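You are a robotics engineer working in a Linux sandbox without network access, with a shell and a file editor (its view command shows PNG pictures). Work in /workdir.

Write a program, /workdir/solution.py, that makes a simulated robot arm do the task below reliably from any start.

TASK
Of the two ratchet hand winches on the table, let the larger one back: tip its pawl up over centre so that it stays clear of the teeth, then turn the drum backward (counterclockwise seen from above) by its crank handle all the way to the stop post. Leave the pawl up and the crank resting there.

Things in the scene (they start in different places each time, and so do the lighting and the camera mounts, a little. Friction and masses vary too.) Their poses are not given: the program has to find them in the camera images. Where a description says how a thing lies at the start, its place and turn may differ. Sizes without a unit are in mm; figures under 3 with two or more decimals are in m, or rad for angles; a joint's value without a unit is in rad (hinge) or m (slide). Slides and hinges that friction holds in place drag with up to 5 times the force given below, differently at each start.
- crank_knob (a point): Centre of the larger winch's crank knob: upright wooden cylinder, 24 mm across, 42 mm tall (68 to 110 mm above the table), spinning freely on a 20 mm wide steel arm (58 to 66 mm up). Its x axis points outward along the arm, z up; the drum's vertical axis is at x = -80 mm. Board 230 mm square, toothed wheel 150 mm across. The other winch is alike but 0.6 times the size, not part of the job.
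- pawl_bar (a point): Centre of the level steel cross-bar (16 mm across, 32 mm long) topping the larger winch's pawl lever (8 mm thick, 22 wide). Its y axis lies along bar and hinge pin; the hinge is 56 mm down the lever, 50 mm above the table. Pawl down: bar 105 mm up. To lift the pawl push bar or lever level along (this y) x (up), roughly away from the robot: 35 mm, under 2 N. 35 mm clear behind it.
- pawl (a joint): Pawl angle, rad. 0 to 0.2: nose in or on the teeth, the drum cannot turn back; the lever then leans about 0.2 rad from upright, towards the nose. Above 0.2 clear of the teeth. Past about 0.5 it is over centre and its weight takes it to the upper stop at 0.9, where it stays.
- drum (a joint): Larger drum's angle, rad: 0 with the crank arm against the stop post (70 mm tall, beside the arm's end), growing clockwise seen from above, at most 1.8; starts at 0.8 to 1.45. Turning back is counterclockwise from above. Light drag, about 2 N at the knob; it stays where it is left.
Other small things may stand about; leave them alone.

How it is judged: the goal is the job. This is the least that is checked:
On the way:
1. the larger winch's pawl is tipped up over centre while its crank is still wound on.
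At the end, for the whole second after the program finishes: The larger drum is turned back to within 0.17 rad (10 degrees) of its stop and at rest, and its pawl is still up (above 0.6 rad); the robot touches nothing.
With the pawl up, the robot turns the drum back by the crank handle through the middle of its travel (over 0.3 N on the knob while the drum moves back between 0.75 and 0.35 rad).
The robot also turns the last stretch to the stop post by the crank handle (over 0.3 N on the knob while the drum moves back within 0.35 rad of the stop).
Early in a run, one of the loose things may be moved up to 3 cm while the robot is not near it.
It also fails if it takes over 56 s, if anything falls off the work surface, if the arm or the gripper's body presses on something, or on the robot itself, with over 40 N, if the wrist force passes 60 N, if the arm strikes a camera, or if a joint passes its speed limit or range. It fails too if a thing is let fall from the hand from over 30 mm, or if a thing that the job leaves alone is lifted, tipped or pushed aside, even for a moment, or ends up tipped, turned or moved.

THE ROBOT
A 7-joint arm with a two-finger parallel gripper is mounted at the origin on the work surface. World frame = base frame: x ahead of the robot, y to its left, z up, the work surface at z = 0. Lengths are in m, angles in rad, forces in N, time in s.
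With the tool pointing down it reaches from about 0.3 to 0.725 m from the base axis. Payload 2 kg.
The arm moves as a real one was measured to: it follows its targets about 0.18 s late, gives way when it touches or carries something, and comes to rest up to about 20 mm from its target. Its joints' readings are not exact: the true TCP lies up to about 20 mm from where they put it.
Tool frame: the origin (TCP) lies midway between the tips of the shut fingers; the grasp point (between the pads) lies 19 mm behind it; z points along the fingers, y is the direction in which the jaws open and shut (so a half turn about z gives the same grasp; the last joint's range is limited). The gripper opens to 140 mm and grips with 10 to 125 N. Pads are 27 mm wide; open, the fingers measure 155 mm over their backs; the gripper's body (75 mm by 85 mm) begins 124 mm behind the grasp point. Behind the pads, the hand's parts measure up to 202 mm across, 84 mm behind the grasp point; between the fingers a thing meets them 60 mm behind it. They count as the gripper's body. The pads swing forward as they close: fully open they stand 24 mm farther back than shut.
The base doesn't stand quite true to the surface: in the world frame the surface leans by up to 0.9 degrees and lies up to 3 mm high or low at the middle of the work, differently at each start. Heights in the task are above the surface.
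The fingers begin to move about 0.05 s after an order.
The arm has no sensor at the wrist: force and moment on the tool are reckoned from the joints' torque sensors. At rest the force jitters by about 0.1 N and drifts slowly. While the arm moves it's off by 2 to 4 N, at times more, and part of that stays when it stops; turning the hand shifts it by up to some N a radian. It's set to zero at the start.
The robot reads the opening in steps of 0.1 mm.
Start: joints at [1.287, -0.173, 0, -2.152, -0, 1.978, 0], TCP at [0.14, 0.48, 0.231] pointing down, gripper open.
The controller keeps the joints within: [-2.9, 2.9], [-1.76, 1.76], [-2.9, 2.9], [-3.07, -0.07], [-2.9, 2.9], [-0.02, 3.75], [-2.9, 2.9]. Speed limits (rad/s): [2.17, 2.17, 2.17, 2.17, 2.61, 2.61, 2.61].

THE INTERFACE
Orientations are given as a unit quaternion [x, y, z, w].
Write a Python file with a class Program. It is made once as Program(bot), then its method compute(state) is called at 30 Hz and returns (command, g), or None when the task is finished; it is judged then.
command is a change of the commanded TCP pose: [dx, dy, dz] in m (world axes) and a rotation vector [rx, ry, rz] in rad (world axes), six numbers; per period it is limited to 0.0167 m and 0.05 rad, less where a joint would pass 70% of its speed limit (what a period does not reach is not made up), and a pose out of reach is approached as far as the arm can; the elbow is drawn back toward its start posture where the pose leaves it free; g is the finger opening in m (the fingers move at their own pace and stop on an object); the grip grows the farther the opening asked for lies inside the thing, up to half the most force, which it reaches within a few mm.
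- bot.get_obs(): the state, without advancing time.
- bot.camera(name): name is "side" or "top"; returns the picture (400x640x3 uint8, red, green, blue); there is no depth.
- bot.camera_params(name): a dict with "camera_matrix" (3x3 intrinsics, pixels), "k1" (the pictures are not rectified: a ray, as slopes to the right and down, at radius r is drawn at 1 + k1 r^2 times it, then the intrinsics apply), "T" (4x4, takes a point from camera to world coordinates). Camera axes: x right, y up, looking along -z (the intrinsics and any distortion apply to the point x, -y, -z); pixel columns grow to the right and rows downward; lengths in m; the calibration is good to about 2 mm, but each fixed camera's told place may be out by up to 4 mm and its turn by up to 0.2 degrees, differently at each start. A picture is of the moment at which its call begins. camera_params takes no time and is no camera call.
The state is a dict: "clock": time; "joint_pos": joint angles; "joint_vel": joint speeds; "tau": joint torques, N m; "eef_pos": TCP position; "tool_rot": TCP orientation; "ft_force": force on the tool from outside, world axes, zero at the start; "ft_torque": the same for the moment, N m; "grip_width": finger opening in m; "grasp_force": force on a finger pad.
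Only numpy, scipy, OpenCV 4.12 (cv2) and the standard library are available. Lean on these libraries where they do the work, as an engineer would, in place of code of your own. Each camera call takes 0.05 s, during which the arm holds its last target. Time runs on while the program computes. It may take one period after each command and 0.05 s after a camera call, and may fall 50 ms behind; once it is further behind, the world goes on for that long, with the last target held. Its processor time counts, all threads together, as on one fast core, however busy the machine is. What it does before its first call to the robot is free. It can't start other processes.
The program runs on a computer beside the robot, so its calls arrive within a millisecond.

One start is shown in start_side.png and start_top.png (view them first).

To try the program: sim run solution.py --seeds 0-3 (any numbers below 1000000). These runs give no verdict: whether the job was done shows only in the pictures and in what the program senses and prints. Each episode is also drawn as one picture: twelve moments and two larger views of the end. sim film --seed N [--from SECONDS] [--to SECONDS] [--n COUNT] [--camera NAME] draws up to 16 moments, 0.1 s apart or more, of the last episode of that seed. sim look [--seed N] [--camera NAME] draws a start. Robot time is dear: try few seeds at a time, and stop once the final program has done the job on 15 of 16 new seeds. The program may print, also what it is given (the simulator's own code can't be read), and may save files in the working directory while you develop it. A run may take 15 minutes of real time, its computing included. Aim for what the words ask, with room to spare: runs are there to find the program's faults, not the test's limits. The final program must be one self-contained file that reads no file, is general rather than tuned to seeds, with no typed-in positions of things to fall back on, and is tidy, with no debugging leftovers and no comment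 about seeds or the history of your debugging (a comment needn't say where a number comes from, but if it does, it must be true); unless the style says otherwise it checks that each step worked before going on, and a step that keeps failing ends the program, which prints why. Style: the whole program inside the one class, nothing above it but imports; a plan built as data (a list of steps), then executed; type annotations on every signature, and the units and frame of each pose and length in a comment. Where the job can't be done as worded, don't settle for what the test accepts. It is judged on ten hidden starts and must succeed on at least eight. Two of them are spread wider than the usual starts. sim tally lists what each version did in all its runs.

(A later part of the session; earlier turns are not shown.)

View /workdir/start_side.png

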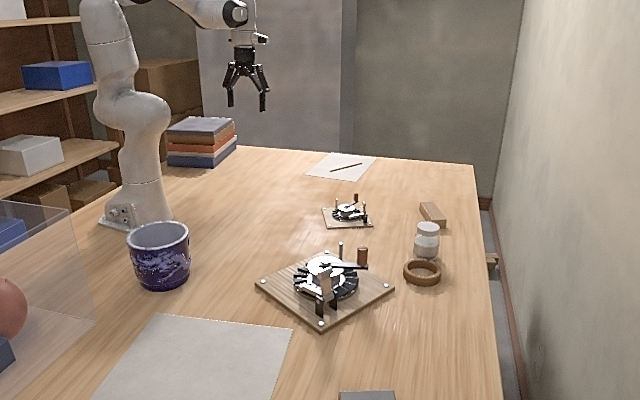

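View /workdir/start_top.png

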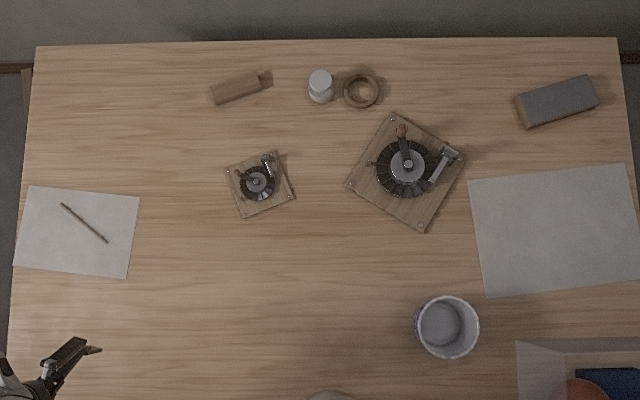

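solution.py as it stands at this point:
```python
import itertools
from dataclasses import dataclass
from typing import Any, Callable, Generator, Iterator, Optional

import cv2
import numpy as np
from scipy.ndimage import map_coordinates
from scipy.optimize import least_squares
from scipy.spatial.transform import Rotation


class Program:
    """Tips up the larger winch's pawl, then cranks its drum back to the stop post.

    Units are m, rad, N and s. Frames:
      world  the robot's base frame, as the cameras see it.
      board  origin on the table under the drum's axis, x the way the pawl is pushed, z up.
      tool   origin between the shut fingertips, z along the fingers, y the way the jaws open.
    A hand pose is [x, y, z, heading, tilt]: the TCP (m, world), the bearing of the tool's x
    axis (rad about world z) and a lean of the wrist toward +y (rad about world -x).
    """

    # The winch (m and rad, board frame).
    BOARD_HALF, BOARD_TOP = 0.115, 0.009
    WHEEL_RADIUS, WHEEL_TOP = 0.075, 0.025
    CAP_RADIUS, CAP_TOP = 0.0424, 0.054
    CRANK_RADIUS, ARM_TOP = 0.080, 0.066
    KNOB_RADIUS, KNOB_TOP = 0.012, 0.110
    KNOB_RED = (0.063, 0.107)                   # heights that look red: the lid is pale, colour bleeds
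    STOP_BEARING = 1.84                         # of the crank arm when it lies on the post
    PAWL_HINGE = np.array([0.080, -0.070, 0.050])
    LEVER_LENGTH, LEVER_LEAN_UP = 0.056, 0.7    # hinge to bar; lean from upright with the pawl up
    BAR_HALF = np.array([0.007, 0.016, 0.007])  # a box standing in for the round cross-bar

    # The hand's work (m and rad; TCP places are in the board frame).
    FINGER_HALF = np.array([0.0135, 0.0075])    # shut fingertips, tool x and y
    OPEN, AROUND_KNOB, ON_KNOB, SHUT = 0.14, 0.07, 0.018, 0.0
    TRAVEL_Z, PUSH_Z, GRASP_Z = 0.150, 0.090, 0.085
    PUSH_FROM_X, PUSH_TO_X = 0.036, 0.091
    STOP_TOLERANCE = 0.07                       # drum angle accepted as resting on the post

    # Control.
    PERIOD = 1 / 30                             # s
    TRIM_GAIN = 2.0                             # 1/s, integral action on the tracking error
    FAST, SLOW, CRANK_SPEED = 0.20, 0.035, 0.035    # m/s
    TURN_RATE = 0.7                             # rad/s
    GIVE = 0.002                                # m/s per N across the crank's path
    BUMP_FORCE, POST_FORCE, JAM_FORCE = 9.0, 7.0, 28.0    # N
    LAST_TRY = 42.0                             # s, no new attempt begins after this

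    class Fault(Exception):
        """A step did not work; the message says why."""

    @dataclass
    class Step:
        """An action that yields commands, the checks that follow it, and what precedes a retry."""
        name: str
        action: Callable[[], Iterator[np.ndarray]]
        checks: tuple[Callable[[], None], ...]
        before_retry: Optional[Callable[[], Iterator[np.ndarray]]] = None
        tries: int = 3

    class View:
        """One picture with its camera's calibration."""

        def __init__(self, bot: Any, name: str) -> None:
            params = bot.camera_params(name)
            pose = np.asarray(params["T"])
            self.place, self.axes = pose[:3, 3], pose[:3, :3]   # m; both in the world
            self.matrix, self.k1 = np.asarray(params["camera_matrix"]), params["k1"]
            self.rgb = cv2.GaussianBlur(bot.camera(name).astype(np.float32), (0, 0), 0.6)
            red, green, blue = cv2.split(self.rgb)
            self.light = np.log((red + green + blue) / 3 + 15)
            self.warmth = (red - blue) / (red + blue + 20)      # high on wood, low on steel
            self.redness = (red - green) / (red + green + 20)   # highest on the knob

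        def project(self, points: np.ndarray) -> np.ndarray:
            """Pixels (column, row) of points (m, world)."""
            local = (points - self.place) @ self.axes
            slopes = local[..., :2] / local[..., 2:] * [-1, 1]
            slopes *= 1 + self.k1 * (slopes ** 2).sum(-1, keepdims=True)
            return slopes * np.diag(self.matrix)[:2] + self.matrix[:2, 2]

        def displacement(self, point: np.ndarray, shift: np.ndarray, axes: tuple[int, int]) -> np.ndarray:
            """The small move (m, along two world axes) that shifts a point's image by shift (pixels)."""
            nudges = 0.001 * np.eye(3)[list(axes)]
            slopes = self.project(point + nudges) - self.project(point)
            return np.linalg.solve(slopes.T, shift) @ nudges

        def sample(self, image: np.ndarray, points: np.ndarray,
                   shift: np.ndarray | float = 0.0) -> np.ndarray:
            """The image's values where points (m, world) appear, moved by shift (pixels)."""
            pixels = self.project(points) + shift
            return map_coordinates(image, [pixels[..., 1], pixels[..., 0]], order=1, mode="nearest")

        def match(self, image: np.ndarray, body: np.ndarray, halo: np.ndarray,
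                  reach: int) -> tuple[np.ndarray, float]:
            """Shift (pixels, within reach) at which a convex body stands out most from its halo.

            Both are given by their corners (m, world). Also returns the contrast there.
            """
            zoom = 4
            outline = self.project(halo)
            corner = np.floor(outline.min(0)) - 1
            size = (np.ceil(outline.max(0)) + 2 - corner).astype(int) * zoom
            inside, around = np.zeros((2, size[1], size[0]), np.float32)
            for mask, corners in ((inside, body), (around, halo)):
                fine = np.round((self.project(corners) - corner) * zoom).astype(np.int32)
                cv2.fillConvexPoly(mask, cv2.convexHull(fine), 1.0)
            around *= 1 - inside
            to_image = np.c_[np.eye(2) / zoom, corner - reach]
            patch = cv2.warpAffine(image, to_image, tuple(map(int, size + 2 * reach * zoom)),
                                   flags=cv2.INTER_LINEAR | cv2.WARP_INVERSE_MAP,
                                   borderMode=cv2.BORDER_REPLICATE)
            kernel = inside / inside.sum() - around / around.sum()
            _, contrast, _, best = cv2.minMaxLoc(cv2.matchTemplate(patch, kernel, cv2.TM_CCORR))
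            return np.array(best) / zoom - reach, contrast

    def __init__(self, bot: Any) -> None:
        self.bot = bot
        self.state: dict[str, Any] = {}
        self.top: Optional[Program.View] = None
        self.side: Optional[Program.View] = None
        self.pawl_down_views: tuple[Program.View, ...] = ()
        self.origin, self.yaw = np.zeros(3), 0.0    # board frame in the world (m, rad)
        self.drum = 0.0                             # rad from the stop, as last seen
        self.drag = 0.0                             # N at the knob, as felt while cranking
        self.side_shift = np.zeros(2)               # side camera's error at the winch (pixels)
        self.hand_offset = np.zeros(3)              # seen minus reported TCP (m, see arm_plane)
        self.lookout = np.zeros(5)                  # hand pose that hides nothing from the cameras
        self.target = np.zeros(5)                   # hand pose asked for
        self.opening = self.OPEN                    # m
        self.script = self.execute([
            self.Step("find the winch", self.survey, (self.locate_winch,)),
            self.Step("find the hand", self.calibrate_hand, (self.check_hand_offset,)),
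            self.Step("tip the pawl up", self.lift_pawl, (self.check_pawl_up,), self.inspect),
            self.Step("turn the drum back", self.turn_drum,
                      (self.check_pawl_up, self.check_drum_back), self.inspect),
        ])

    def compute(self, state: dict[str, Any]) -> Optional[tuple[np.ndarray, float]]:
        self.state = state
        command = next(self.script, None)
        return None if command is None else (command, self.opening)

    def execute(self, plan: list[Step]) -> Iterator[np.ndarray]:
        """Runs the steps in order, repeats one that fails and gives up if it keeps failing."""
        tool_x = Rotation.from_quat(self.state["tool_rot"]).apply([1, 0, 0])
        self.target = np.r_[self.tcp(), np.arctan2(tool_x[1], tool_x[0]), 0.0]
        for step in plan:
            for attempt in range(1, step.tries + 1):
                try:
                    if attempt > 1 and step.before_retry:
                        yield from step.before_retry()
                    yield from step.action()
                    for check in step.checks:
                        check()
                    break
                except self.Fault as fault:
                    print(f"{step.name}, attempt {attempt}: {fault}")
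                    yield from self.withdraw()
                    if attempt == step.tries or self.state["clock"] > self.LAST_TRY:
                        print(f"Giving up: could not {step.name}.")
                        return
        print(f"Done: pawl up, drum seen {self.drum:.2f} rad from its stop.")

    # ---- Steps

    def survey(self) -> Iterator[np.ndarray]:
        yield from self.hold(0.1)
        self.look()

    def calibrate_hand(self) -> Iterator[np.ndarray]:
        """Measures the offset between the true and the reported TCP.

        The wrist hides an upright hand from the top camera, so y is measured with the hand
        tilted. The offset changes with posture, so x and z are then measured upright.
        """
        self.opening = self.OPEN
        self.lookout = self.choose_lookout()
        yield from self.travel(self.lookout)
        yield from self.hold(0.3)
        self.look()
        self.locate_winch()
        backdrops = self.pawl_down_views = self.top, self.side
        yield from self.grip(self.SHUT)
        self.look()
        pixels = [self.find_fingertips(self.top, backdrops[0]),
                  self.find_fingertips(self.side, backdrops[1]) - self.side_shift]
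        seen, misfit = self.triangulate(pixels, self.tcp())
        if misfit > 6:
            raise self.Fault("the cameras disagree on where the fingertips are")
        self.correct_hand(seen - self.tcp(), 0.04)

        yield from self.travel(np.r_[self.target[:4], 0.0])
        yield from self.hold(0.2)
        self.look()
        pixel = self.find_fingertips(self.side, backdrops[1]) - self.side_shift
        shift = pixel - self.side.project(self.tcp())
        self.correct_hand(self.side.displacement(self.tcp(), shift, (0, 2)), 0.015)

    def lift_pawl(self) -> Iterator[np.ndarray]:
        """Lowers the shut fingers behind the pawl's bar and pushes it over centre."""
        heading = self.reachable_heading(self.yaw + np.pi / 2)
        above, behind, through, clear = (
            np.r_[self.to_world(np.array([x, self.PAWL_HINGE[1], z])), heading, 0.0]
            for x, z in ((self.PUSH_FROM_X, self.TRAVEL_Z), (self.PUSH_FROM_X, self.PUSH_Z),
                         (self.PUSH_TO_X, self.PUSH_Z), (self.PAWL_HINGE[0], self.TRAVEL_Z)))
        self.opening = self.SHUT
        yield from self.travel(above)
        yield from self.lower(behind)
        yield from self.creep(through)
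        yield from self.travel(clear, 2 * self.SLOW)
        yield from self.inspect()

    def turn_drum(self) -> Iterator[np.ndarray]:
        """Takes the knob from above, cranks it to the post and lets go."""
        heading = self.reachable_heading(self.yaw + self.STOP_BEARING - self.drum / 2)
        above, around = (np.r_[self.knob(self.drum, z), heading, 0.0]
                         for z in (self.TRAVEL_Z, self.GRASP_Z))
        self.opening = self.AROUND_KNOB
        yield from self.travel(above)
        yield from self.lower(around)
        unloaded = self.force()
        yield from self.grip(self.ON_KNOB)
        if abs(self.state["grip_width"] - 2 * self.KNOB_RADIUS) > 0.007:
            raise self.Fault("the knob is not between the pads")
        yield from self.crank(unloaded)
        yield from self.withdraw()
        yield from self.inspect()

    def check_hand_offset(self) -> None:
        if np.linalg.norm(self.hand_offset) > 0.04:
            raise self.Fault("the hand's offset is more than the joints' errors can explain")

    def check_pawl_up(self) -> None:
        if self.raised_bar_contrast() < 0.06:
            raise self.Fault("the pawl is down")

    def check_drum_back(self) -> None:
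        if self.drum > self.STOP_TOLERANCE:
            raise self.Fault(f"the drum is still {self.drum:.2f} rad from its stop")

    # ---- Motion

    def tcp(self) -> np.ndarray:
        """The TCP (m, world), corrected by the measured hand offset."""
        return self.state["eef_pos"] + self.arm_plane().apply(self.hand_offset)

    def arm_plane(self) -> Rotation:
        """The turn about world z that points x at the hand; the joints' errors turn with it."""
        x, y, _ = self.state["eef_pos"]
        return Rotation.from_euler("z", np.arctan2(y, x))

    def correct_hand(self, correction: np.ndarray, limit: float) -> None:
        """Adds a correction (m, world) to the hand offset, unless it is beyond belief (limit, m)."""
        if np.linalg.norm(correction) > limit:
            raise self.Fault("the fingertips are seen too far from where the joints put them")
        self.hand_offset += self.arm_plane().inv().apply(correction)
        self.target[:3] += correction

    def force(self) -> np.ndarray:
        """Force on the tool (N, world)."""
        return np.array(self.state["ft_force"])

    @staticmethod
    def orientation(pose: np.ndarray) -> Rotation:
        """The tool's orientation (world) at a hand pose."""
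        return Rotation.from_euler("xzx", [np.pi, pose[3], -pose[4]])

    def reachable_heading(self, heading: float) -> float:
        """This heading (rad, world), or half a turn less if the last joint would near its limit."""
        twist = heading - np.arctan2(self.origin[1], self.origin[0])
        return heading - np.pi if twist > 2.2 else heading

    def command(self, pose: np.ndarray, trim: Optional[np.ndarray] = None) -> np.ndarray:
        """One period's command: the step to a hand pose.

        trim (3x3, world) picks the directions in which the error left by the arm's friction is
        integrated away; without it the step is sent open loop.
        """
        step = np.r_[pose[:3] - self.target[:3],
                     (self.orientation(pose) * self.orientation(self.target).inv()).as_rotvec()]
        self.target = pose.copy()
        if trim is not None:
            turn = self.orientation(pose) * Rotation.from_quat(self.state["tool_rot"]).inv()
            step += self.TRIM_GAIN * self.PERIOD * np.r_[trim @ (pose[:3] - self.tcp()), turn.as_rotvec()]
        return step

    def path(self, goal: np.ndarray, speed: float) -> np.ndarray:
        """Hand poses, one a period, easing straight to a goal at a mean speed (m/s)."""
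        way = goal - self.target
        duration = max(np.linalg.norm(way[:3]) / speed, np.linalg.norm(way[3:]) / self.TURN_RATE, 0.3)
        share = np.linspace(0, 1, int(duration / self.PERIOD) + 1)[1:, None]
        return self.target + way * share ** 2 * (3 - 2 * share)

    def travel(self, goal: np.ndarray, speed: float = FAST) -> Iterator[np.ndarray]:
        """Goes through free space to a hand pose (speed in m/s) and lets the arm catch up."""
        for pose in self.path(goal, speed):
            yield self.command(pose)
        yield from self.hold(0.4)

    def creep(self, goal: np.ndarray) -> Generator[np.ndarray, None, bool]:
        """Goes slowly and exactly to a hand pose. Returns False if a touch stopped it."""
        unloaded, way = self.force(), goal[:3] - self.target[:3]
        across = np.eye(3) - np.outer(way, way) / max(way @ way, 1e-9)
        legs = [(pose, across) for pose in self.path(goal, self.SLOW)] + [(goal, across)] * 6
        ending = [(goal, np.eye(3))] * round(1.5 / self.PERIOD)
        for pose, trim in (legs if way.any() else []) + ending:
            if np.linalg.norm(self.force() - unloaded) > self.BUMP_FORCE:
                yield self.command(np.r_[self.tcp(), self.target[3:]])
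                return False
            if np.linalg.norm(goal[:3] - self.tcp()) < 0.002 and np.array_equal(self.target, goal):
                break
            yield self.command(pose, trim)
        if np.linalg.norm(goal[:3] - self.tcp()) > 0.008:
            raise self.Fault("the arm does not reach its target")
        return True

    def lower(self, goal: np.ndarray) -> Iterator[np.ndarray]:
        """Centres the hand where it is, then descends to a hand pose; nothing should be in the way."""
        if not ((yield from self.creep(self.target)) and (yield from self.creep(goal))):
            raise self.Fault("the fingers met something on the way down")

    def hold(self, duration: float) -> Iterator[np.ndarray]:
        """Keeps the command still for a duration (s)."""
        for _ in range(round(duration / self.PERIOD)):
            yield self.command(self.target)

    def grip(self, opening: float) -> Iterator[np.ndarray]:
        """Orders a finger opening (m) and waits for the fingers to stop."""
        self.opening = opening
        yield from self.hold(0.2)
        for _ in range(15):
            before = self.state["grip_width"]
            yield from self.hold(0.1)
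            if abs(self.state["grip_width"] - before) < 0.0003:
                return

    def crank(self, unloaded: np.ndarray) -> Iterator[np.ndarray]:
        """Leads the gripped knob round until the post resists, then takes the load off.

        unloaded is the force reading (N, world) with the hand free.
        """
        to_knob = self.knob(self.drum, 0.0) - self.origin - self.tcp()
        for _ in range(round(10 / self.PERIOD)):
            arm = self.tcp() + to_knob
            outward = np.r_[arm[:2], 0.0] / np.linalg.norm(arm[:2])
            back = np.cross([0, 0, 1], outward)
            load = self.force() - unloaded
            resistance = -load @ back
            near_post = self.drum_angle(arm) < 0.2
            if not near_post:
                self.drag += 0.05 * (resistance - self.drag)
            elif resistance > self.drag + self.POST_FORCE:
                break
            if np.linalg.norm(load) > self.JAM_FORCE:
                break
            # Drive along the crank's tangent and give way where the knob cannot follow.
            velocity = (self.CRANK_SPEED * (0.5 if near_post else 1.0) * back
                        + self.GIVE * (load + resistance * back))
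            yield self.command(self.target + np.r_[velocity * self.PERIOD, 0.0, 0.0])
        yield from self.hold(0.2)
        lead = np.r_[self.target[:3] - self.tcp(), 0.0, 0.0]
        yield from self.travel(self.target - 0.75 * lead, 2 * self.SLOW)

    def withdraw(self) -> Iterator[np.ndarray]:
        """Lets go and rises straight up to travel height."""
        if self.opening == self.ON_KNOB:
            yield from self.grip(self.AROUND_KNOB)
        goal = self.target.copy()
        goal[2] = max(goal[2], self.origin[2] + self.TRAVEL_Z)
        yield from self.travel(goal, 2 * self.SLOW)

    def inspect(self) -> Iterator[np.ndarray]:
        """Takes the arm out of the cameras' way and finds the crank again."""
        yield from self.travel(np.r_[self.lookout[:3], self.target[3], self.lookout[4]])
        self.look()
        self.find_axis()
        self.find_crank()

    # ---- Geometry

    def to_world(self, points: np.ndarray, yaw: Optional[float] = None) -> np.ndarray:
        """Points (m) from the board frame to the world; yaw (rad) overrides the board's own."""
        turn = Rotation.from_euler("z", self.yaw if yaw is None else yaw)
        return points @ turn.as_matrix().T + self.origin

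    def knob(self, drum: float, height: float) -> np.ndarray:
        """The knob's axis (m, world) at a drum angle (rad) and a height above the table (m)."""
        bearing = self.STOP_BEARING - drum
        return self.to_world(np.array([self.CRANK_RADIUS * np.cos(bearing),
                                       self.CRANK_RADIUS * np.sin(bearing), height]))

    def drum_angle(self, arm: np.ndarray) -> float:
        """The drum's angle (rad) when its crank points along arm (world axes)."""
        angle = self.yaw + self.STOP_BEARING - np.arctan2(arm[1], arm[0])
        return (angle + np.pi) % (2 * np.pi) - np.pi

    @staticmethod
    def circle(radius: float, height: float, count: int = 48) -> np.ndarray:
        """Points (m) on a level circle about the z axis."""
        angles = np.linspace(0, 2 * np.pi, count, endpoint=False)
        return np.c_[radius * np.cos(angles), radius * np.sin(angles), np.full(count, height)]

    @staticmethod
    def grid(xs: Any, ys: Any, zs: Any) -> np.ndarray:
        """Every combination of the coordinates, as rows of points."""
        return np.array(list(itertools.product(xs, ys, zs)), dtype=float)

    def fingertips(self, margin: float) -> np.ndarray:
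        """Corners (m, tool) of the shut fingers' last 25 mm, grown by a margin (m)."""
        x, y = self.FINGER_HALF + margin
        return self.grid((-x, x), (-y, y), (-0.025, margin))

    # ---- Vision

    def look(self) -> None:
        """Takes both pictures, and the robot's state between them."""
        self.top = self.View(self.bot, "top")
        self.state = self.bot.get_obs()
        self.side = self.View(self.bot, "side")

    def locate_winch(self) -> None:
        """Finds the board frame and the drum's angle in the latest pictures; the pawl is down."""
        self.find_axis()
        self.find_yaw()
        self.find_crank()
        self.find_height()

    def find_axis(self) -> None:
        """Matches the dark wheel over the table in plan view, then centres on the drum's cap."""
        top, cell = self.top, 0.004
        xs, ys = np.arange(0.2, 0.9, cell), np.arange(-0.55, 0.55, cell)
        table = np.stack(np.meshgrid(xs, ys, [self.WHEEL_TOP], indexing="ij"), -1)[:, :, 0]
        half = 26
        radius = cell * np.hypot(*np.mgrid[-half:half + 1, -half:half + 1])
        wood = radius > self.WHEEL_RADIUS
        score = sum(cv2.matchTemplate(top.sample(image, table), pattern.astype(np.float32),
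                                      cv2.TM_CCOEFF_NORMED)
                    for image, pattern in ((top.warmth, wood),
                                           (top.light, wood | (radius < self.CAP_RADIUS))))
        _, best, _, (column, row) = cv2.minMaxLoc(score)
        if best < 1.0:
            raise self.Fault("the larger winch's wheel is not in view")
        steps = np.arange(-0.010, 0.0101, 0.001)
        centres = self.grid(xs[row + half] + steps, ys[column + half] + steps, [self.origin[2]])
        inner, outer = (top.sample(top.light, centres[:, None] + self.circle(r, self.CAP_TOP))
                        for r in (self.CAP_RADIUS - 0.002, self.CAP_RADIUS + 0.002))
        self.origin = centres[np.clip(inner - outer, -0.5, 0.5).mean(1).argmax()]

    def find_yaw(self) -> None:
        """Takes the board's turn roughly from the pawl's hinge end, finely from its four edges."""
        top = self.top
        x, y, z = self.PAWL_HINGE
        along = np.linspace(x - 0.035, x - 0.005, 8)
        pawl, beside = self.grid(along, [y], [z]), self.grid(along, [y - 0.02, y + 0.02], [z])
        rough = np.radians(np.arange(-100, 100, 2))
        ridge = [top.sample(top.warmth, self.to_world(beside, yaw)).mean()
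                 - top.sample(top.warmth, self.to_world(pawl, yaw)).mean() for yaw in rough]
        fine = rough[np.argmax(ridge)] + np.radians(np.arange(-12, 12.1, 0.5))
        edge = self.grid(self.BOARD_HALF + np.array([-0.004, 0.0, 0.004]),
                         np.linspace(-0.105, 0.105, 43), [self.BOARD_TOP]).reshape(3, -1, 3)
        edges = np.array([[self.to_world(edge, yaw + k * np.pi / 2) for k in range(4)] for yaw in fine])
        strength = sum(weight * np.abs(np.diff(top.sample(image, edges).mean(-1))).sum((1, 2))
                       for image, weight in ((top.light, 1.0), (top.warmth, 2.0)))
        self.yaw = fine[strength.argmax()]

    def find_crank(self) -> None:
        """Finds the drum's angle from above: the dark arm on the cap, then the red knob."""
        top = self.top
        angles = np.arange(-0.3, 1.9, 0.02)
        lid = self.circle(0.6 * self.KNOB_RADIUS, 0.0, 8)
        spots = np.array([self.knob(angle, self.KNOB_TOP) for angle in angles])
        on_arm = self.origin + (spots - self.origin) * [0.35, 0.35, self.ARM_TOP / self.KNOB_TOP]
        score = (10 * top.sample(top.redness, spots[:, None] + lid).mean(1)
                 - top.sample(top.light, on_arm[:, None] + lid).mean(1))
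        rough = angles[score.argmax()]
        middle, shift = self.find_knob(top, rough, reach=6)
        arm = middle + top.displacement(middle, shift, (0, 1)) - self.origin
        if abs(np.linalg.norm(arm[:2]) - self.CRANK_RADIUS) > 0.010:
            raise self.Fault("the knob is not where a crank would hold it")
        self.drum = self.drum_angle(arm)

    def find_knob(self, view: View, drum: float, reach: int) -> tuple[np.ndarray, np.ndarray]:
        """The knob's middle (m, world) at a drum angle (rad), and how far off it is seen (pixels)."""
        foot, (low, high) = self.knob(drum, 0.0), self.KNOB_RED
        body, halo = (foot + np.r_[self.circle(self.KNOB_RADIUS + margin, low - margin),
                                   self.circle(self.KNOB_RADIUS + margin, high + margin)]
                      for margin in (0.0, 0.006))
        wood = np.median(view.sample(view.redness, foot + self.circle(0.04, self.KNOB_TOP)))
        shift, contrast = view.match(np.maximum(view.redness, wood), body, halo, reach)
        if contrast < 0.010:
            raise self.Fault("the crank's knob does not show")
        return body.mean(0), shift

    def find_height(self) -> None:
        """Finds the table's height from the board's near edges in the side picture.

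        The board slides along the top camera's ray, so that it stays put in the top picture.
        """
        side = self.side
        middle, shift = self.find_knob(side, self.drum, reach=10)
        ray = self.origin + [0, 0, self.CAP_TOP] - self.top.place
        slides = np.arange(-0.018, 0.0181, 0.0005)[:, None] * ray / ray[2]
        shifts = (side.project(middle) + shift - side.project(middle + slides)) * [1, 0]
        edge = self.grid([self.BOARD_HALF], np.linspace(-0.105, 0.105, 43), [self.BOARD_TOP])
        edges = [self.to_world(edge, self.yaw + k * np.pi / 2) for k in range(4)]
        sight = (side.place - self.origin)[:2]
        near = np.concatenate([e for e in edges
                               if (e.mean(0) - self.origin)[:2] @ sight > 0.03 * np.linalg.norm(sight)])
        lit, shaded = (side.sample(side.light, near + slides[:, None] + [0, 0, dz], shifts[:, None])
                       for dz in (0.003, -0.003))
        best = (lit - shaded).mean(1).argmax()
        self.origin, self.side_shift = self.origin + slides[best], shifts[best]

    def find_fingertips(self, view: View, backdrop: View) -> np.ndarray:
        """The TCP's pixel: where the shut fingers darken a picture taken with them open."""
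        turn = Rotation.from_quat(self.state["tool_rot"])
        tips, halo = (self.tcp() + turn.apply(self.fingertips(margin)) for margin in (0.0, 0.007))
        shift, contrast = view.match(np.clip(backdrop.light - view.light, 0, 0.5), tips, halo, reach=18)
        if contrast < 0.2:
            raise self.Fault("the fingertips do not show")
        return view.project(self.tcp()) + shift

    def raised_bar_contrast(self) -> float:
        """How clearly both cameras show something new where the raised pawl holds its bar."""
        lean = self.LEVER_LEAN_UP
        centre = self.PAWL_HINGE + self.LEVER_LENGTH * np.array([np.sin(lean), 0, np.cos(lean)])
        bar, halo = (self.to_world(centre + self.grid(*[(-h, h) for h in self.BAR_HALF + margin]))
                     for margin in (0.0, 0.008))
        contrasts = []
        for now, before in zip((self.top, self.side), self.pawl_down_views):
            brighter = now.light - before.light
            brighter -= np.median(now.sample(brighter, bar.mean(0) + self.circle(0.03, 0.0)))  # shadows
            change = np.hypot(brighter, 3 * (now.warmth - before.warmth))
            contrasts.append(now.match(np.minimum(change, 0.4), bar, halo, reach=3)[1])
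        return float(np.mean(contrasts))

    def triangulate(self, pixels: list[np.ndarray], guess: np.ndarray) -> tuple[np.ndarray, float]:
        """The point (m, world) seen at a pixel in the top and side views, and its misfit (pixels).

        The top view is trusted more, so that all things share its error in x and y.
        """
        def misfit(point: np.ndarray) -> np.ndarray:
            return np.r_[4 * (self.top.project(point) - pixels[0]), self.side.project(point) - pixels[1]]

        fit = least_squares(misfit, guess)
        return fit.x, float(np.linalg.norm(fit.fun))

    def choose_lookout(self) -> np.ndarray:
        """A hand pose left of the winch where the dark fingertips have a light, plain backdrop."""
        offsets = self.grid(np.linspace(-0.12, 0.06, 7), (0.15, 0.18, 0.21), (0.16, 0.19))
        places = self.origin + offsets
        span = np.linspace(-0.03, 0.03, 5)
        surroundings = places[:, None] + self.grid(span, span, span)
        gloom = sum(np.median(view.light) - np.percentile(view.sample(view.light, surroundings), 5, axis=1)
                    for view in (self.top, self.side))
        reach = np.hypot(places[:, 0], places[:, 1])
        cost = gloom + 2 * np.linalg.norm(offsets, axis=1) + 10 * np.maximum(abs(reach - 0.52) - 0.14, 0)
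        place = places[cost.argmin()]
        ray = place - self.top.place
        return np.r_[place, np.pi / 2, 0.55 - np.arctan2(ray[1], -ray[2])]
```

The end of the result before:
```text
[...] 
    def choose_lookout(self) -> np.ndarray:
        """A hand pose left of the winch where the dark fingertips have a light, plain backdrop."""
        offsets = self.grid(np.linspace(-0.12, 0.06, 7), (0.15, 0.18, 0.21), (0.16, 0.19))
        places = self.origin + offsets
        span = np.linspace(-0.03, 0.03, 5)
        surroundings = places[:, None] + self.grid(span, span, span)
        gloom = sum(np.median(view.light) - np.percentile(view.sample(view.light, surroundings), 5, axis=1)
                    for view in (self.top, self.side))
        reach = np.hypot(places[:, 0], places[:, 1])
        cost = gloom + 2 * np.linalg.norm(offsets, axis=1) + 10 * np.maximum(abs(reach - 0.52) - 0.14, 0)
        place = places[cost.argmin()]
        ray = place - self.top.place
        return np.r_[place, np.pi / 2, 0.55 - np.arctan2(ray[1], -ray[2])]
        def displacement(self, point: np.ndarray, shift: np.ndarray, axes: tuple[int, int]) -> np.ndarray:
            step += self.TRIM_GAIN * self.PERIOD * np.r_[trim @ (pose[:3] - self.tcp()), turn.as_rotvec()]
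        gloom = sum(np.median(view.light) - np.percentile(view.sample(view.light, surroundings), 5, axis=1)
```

```bash
cd /workdir; python3 - <<'E'
s=open('solution.py').read()
s=s.replace("self.rgb","rgb")
s=s.replace("""        def displacement(self, point: np.ndarray, shift: np.ndarray, axes: tuple[int, int]) -> np.ndarray:
""","""        def displacement(self, point: np.ndarray, shift: np.ndarray,
                         axes: tuple[int, int]) -> np.ndarray:
""")
s=s.replace("""            step += self.TRIM_GAIN * self.PERIOD * np.r_[trim @ (pose[:3] - self.tcp()), turn.as_rotvec()]
""","""            error = np.r_[trim @ (pose[:3] - self.tcp()), turn.as_rotvec()]
            step += self.TRIM_GAIN * self.PERIOD * error
""")
s=s.replace("""np.median(view.light) - np.percentile(view.sample""","""np.median(view.light)
                    - np.percentile(view.sample""")
s=s.replace("""    def survey(self) -> Iterator[np.ndarray]:
""",'''    def survey(self) -> Iterator[np.ndarray]:
        """Looks at the table from the start pose."""
''')
s=s.replace("""        offsets = self.grid(np.linspace(-0.12""","""        # Candidate TCP places (m from the drum's foot, world axes).
        offsets = self.grid(np.linspace(-0.12""")
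s=s.replace("""        top, cell = self.top, 0.004
""","""        top, cell = self.top, 0.004     # m; the plan view below spans the arm's reach (m, world)
""")
s=s.replace('''    def fingertips(self''','''    def fingertips(self''').replace('"""Every combination of the coordinates, as rows of points."""','"""Every combination of the coordinates (m, any one frame), as rows of points."""')
open('solution.py','w').write(s)
E
sim run solution.py --seeds 1000-1007
```

```bash
cd /workdir; cat > ends.py <<'E'
import sys,glob,cv2,numpy as np
o=[]
for s in range(int(sys.argv[1]),int(sys.argv[2])+1):
    im=cv2.imread(sorted(glob.glob(f'pics/film_*_{s}.png'))[-1])[675:]
    t=np.hstack([im[60:360,100:520],im[130:430,750:1130]]);t=cv2.resize(t,None,fx=1.2,fy=1.2,interpolation=cv2.INTER_CUBIC);cv2.putText(t,str(s),(5,25),0,.8,(0,255,255),2);o.append(t)
cv2.imwrite('z.png',np.vstack([np.hstack(o[k:k+2]) for k in range(0,len(o),2)]))
E
python3 ends.py 1000 1007
```

View /workdir/z.png

```text
seed 1000: ran (32.9 s)
  peaks (forces smoothed over 0.04 s; joint_speed as a share of its limit): {'wrist_N': 14.6, 'joint_speed': 0.68}
  printed:
    Done: pawl up, drum seen 0.01 rad from its stop.
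seed 1001: ran (26.47 s)
  peaks (forces smoothed over 0.04 s; joint_speed as a share of its limit): {'wrist_N': 11.02, 'joint_speed': 0.62}
  printed:
    Done: pawl up, drum seen -0.01 rad from its stop.
seed 1002: ran (31.83 s)
  peaks (forces smoothed over 0.04 s; joint_speed as a share of its limit): {'wrist_N': 9.14, 'joint_speed': 0.67}
  printed:
    Done: pawl up, drum seen 0.01 rad from its stop.
seed 1003: ran (28.93 s)
  peaks (forces smoothed over 0.04 s; joint_speed as a share of its limit): {'wrist_N': 13.88, 'joint_speed': 0.5}
  printed:
    Done: pawl up, drum seen 0.01 rad from its stop.
seed 1004: ran (29.77 s)
  peaks (forces smoothed over 0.04 s; joint_speed as a share of its limit): {'wrist_N': 14.67, 'joint_speed': 0.54}
  printed:
    Done: pawl up, drum seen -0.01 rad from its stop.
seed 1005: ran (29.4 s)
  peaks (forces smoothed over 0.04 s; joint_speed as a share of its limit): {'wrist_N': 16.94, 'joint_speed': 0.37}
  printed:
    Done: pawl up, drum seen -0.02 rad from its stop.
seed 1006: ran (31.37 s)
  peaks (forces smoothed over 0.04 s; joint_speed as a share of its limit): {'wrist_N': 12.61, 'joint_speed': 0.5}
  printed:
    Done: pawl up, drum seen -0.02 rad from its stop.
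seed 1007: ran (32.3 s)
  peaks (forces smoothed over 0.04 s; joint_speed as a share of its limit): {'wrist_N': 15.18, 'joint_speed': 0.64}
  printed:
    Done: pawl up, drum seen 0.01 rad from its stop.
seed 1000 drawn, picture: /workdir/pics/film_96_1000.png
seed 1001 drawn, picture: /workdir/pics/film_96_1001.png
seed 1002 drawn, picture: /workdir/pics/film_96_1002.png
seed 1003 drawn, picture: /workdir/pics/film_96_1003.png
seed 1004 drawn, picture: /workdir/pics/film_96_1004.png
seed 1005 drawn, picture: /workdir/pics/film_96_1005.png
seed 1006 drawn, picture: /workdir/pics/film_96_1006.png
seed 1007 drawn, picture: /workdir/pics/film_96_1007.png
8 run
```

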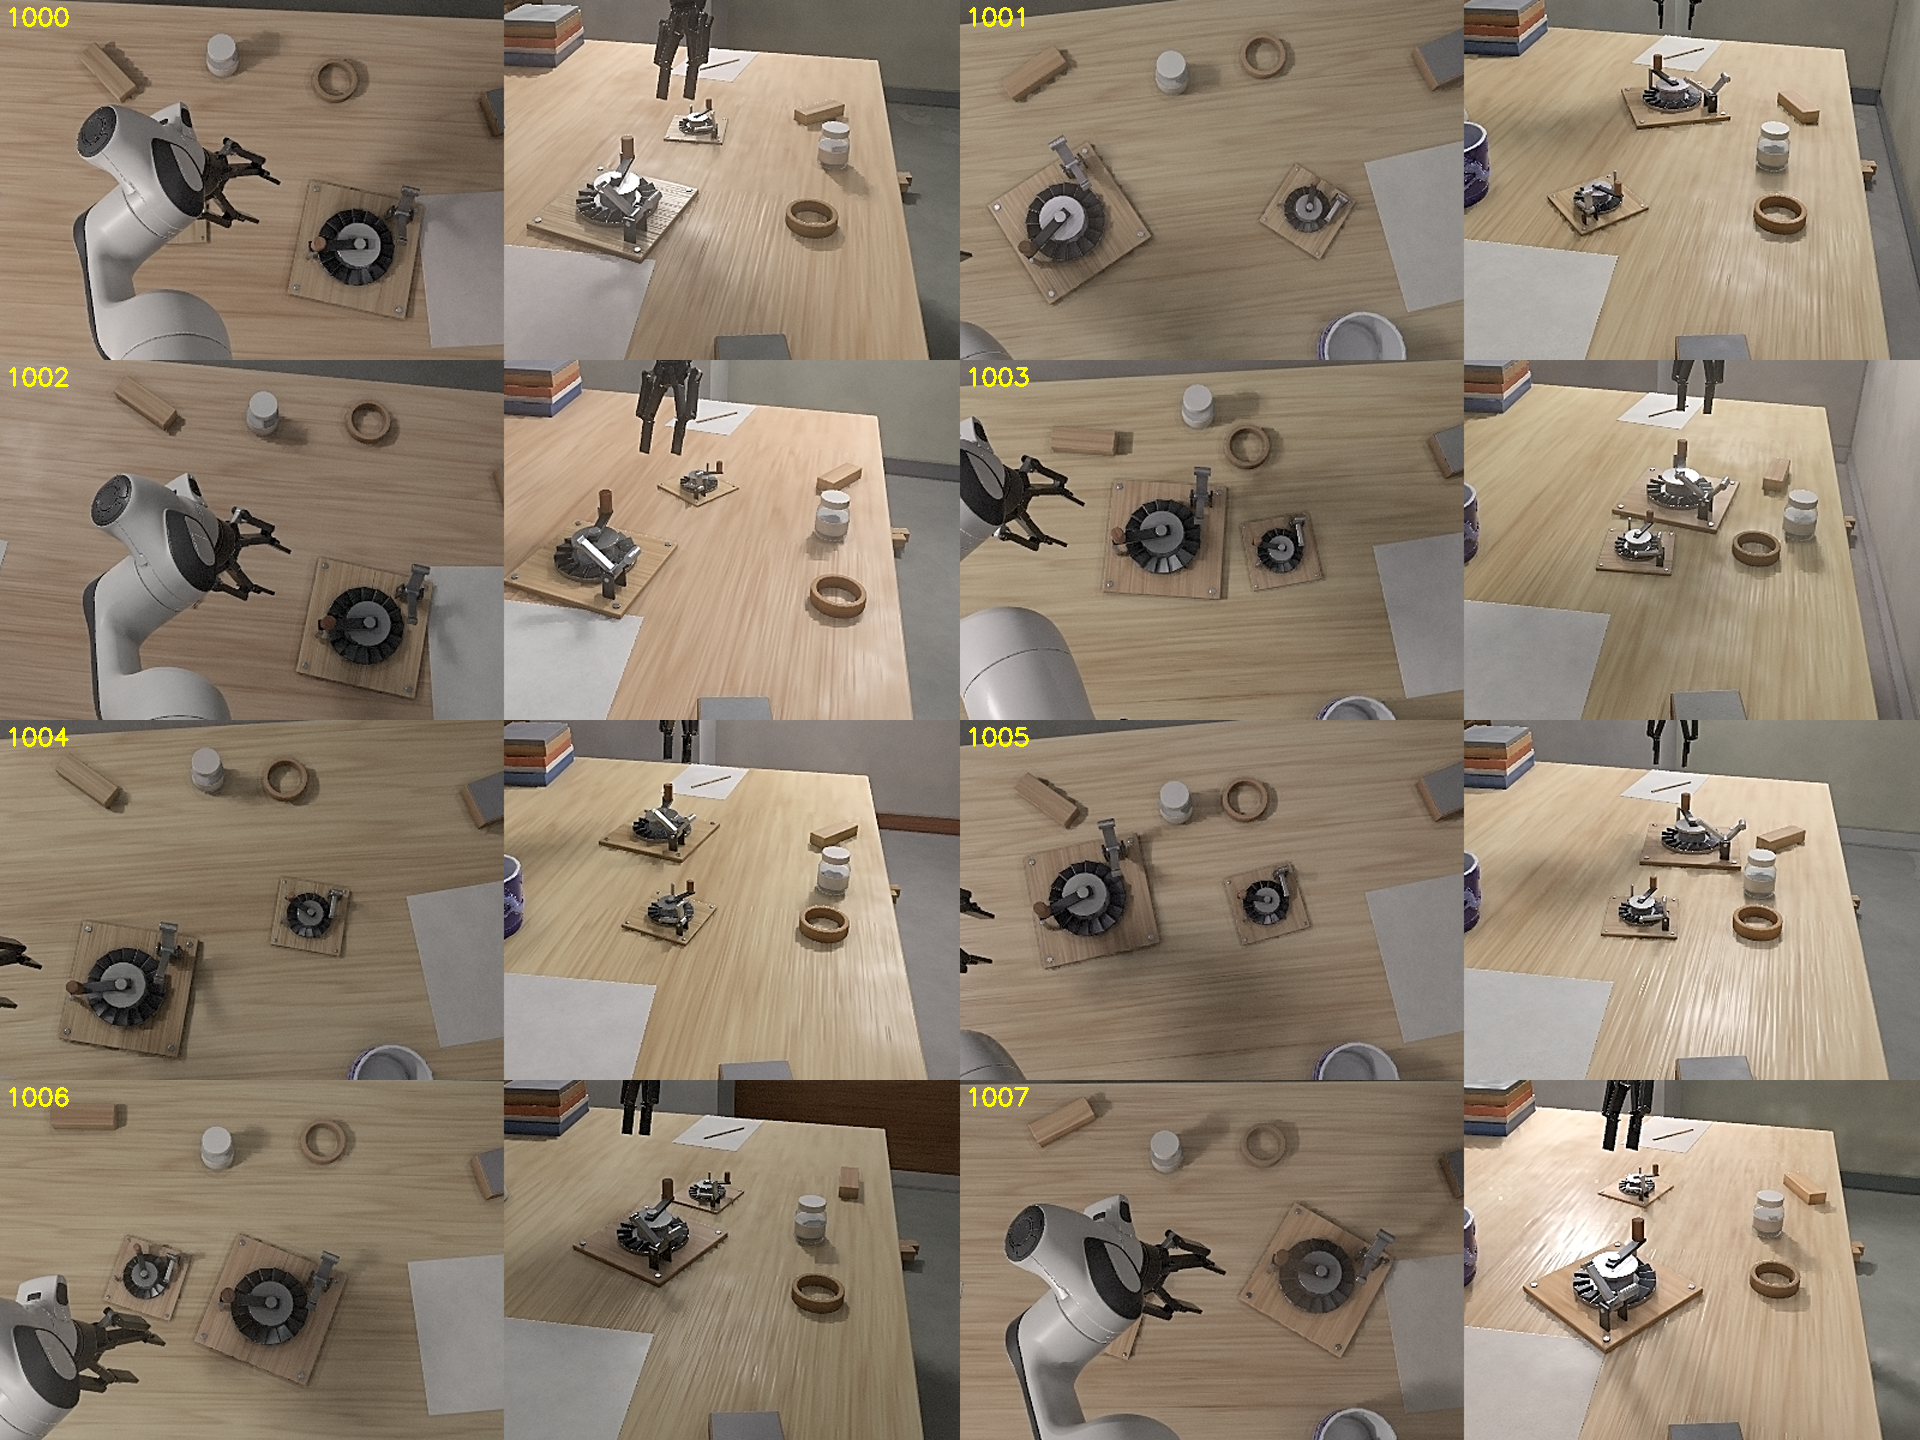

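```bash
cd /workdir; sim run solution.py --seeds 1008-1015 | grep -v drawn; python3 ends.py 1008 1015; sim tally | tail -30
```

View /workdir/z.png

```text
seed 1008: ran (31.7 s)
  peaks (forces smoothed over 0.04 s; joint_speed as a share of its limit): {'wrist_N': 12.9, 'joint_speed': 0.58}
  printed:
    Done: pawl up, drum seen 0.02 rad from its stop.
seed 1009: ran (28.37 s)
  peaks (forces smoothed over 0.04 s; joint_speed as a share of its limit): {'wrist_N': 16.54, 'joint_speed': 0.52}
  printed:
    Done: pawl up, drum seen 0.01 rad from its stop.
seed 1010: ran (36.83 s)
  peaks (forces smoothed over 0.04 s; joint_speed as a share of its limit): {'wrist_N': 9.75, 'joint_speed': 0.68}
  printed:
    Done: pawl up, drum seen 0.01 rad from its stop.
seed 1011: ran (33.0 s)
  peaks (forces smoothed over 0.04 s; joint_speed as a share of its limit): {'wrist_N': 10.17, 'joint_speed': 0.68}
  printed:
    Done: pawl up, drum seen -0.01 rad from its stop.
seed 1012: ran (28.33 s)
  peaks (forces smoothed over 0.04 s; joint_speed as a share of its limit): {'wrist_N': 10.5, 'joint_speed': 0.62}
  printed:
    Done: pawl up, drum seen -0.01 rad from its stop.
seed 1013: ran (29.33 s)
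  peaks (forces smoothed over 0.04 s; joint_speed as a share of its limit): {'wrist_N': 14.34, 'joint_speed': 0.46}
  printed:
    Done: pawl up, drum seen 0.01 rad from its stop.
seed 1014: ran (38.0 s)
  peaks (forces smoothed over 0.04 s; joint_speed as a share of its limit): {'wrist_N': 11.66, 'joint_speed': 0.68}
  printed:
    Done: pawl up, drum seen 0.03 rad from its stop.
seed 1015: ran (32.03 s)
  peaks (forces smoothed over 0.04 s; joint_speed as a share of its limit): {'wrist_N': 13.9, 'joint_speed': 0.59}
  printed:
    Done: pawl up, drum seen 0.00 rad from its stop.
8 run
version 1, cap.py: 2 runs, on seeds 0-1; peak wrist force 0 N, highest fall 0 mm, largest shift of a thing to be left alone 0 mm
version 2, cap.py: 70 runs, on seeds 2-71; peak wrist force 0 N, highest fall 0 mm, largest shift of a thing to be left alone 0 mm
version 3, exp1.py: 1 runs, on seeds 12; peak wrist force 1 N, highest fall 0 mm
version 4, dev.py: 1 runs, on seeds 12; peak wrist force 22 N, highest fall 0 mm
version 5, dev.py: 4 runs, on seeds 0-3; peak wrist force 16 N, highest fall 0 mm
version 6, dev.py: 4 runs, on seeds 13-16; peak wrist force 12 N, highest fall 0 mm, largest shift of a thing to be left alone 0 mm
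version 7, dev.py: 4 runs, on seeds 18,20,22,34; peak wrist force 16 N, highest fall 0 mm, largest shift of a thing to be left alone 0 mm
version 8, dev.py: 1 runs, on seeds 5; peak wrist force 13 N, highest fall 0 mm
version 9, dev.py: 1 runs, on seeds 6; peak wrist force 14 N, highest fall 0 mm, largest shift of a thing to be left alone 0 mm
version 10, solution.py as it stands: 16 runs, on seeds 1000-1015; peak wrist force 17 N, highest fall 0 mm, largest shift of a thing to be left alone 0 mm
```

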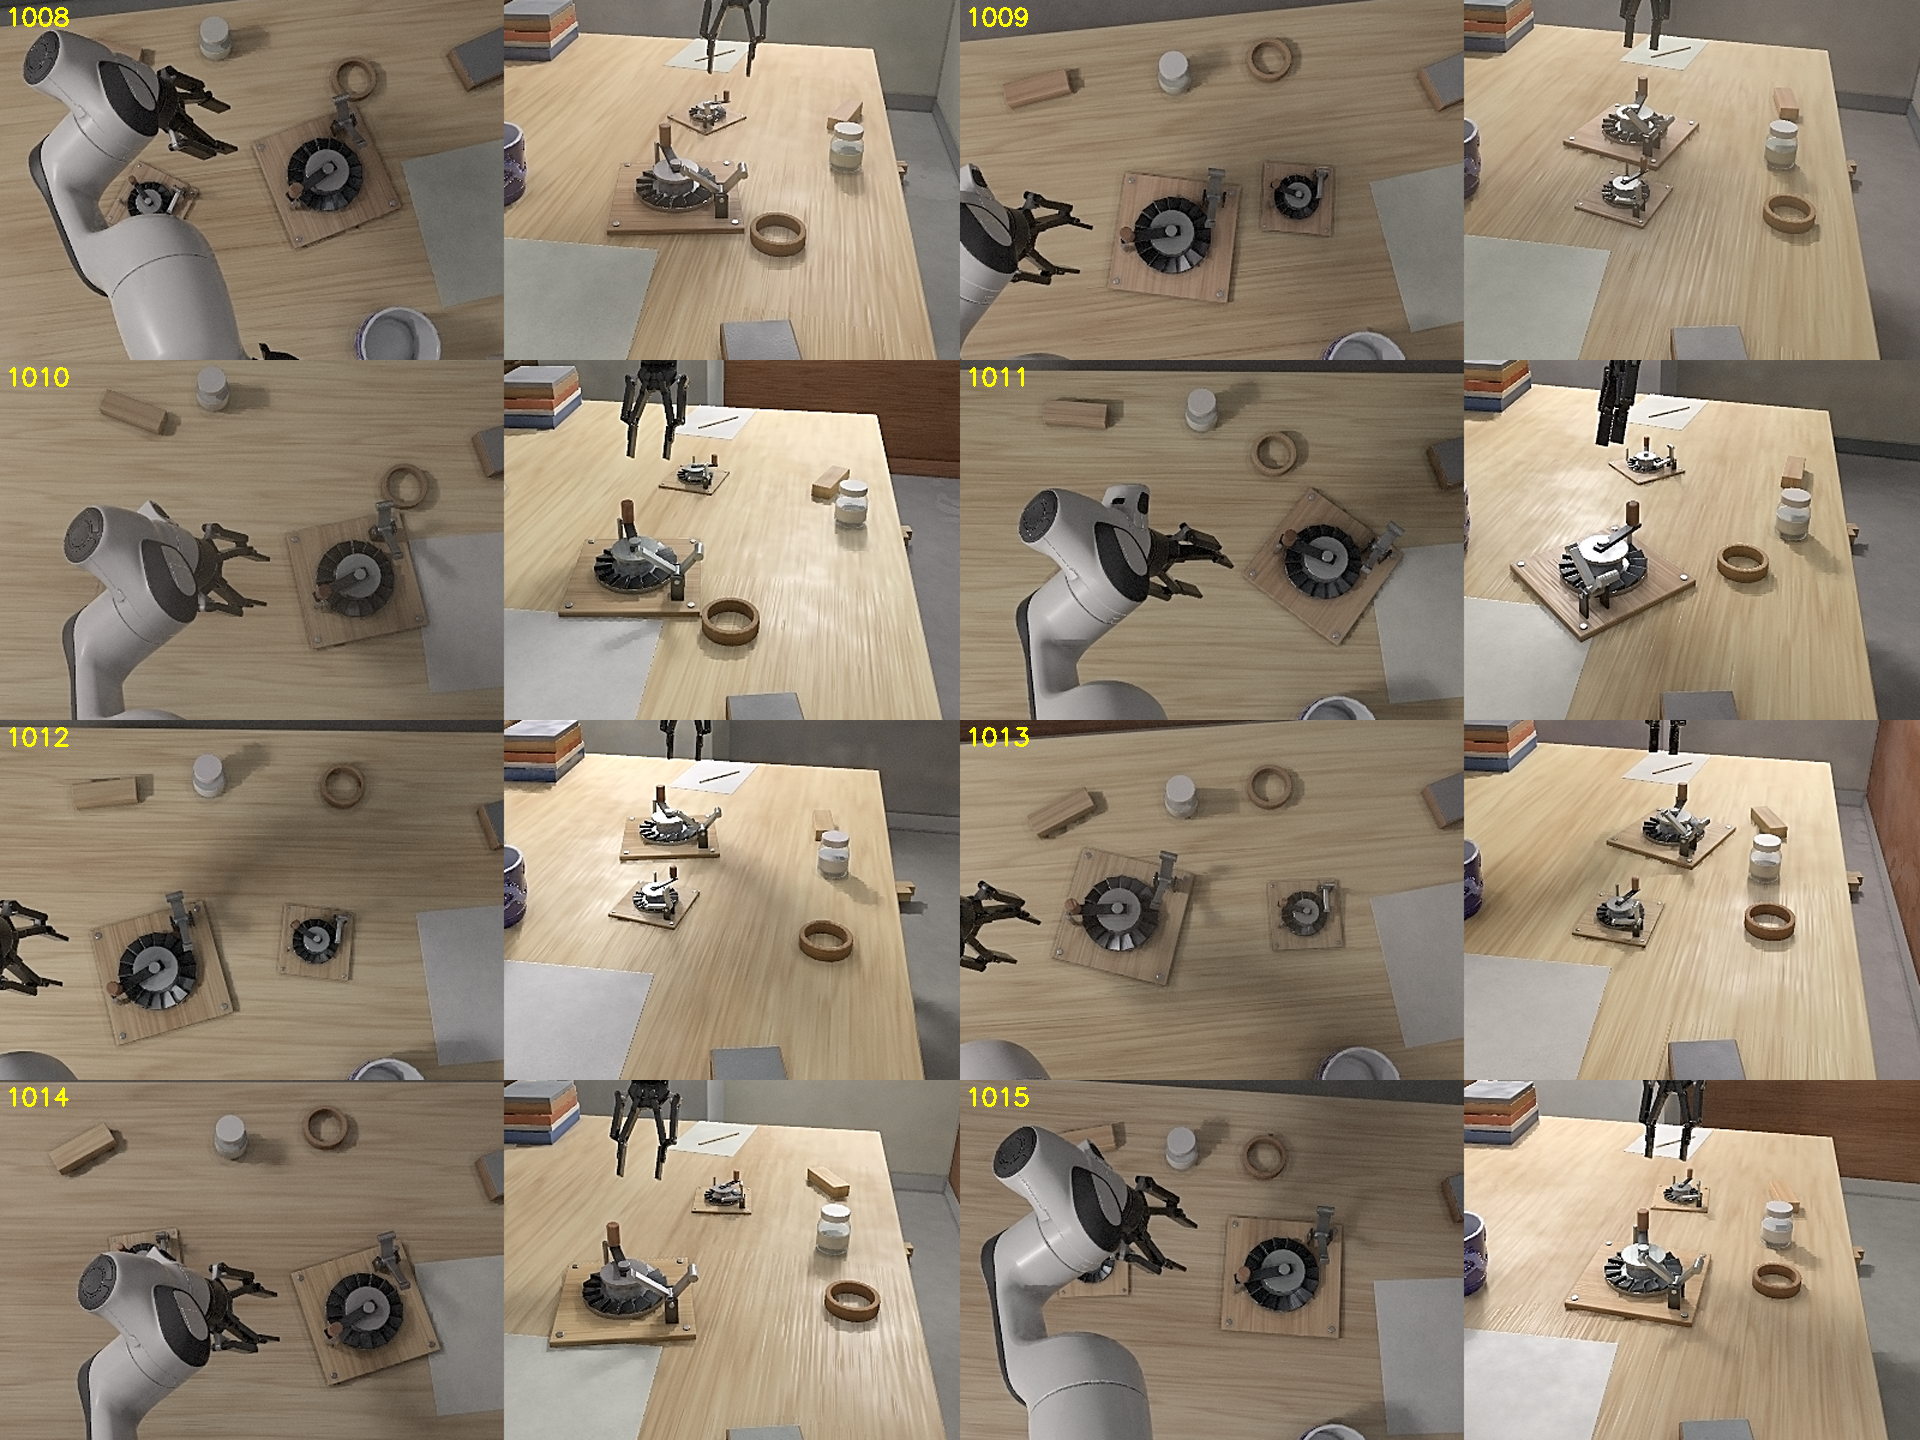

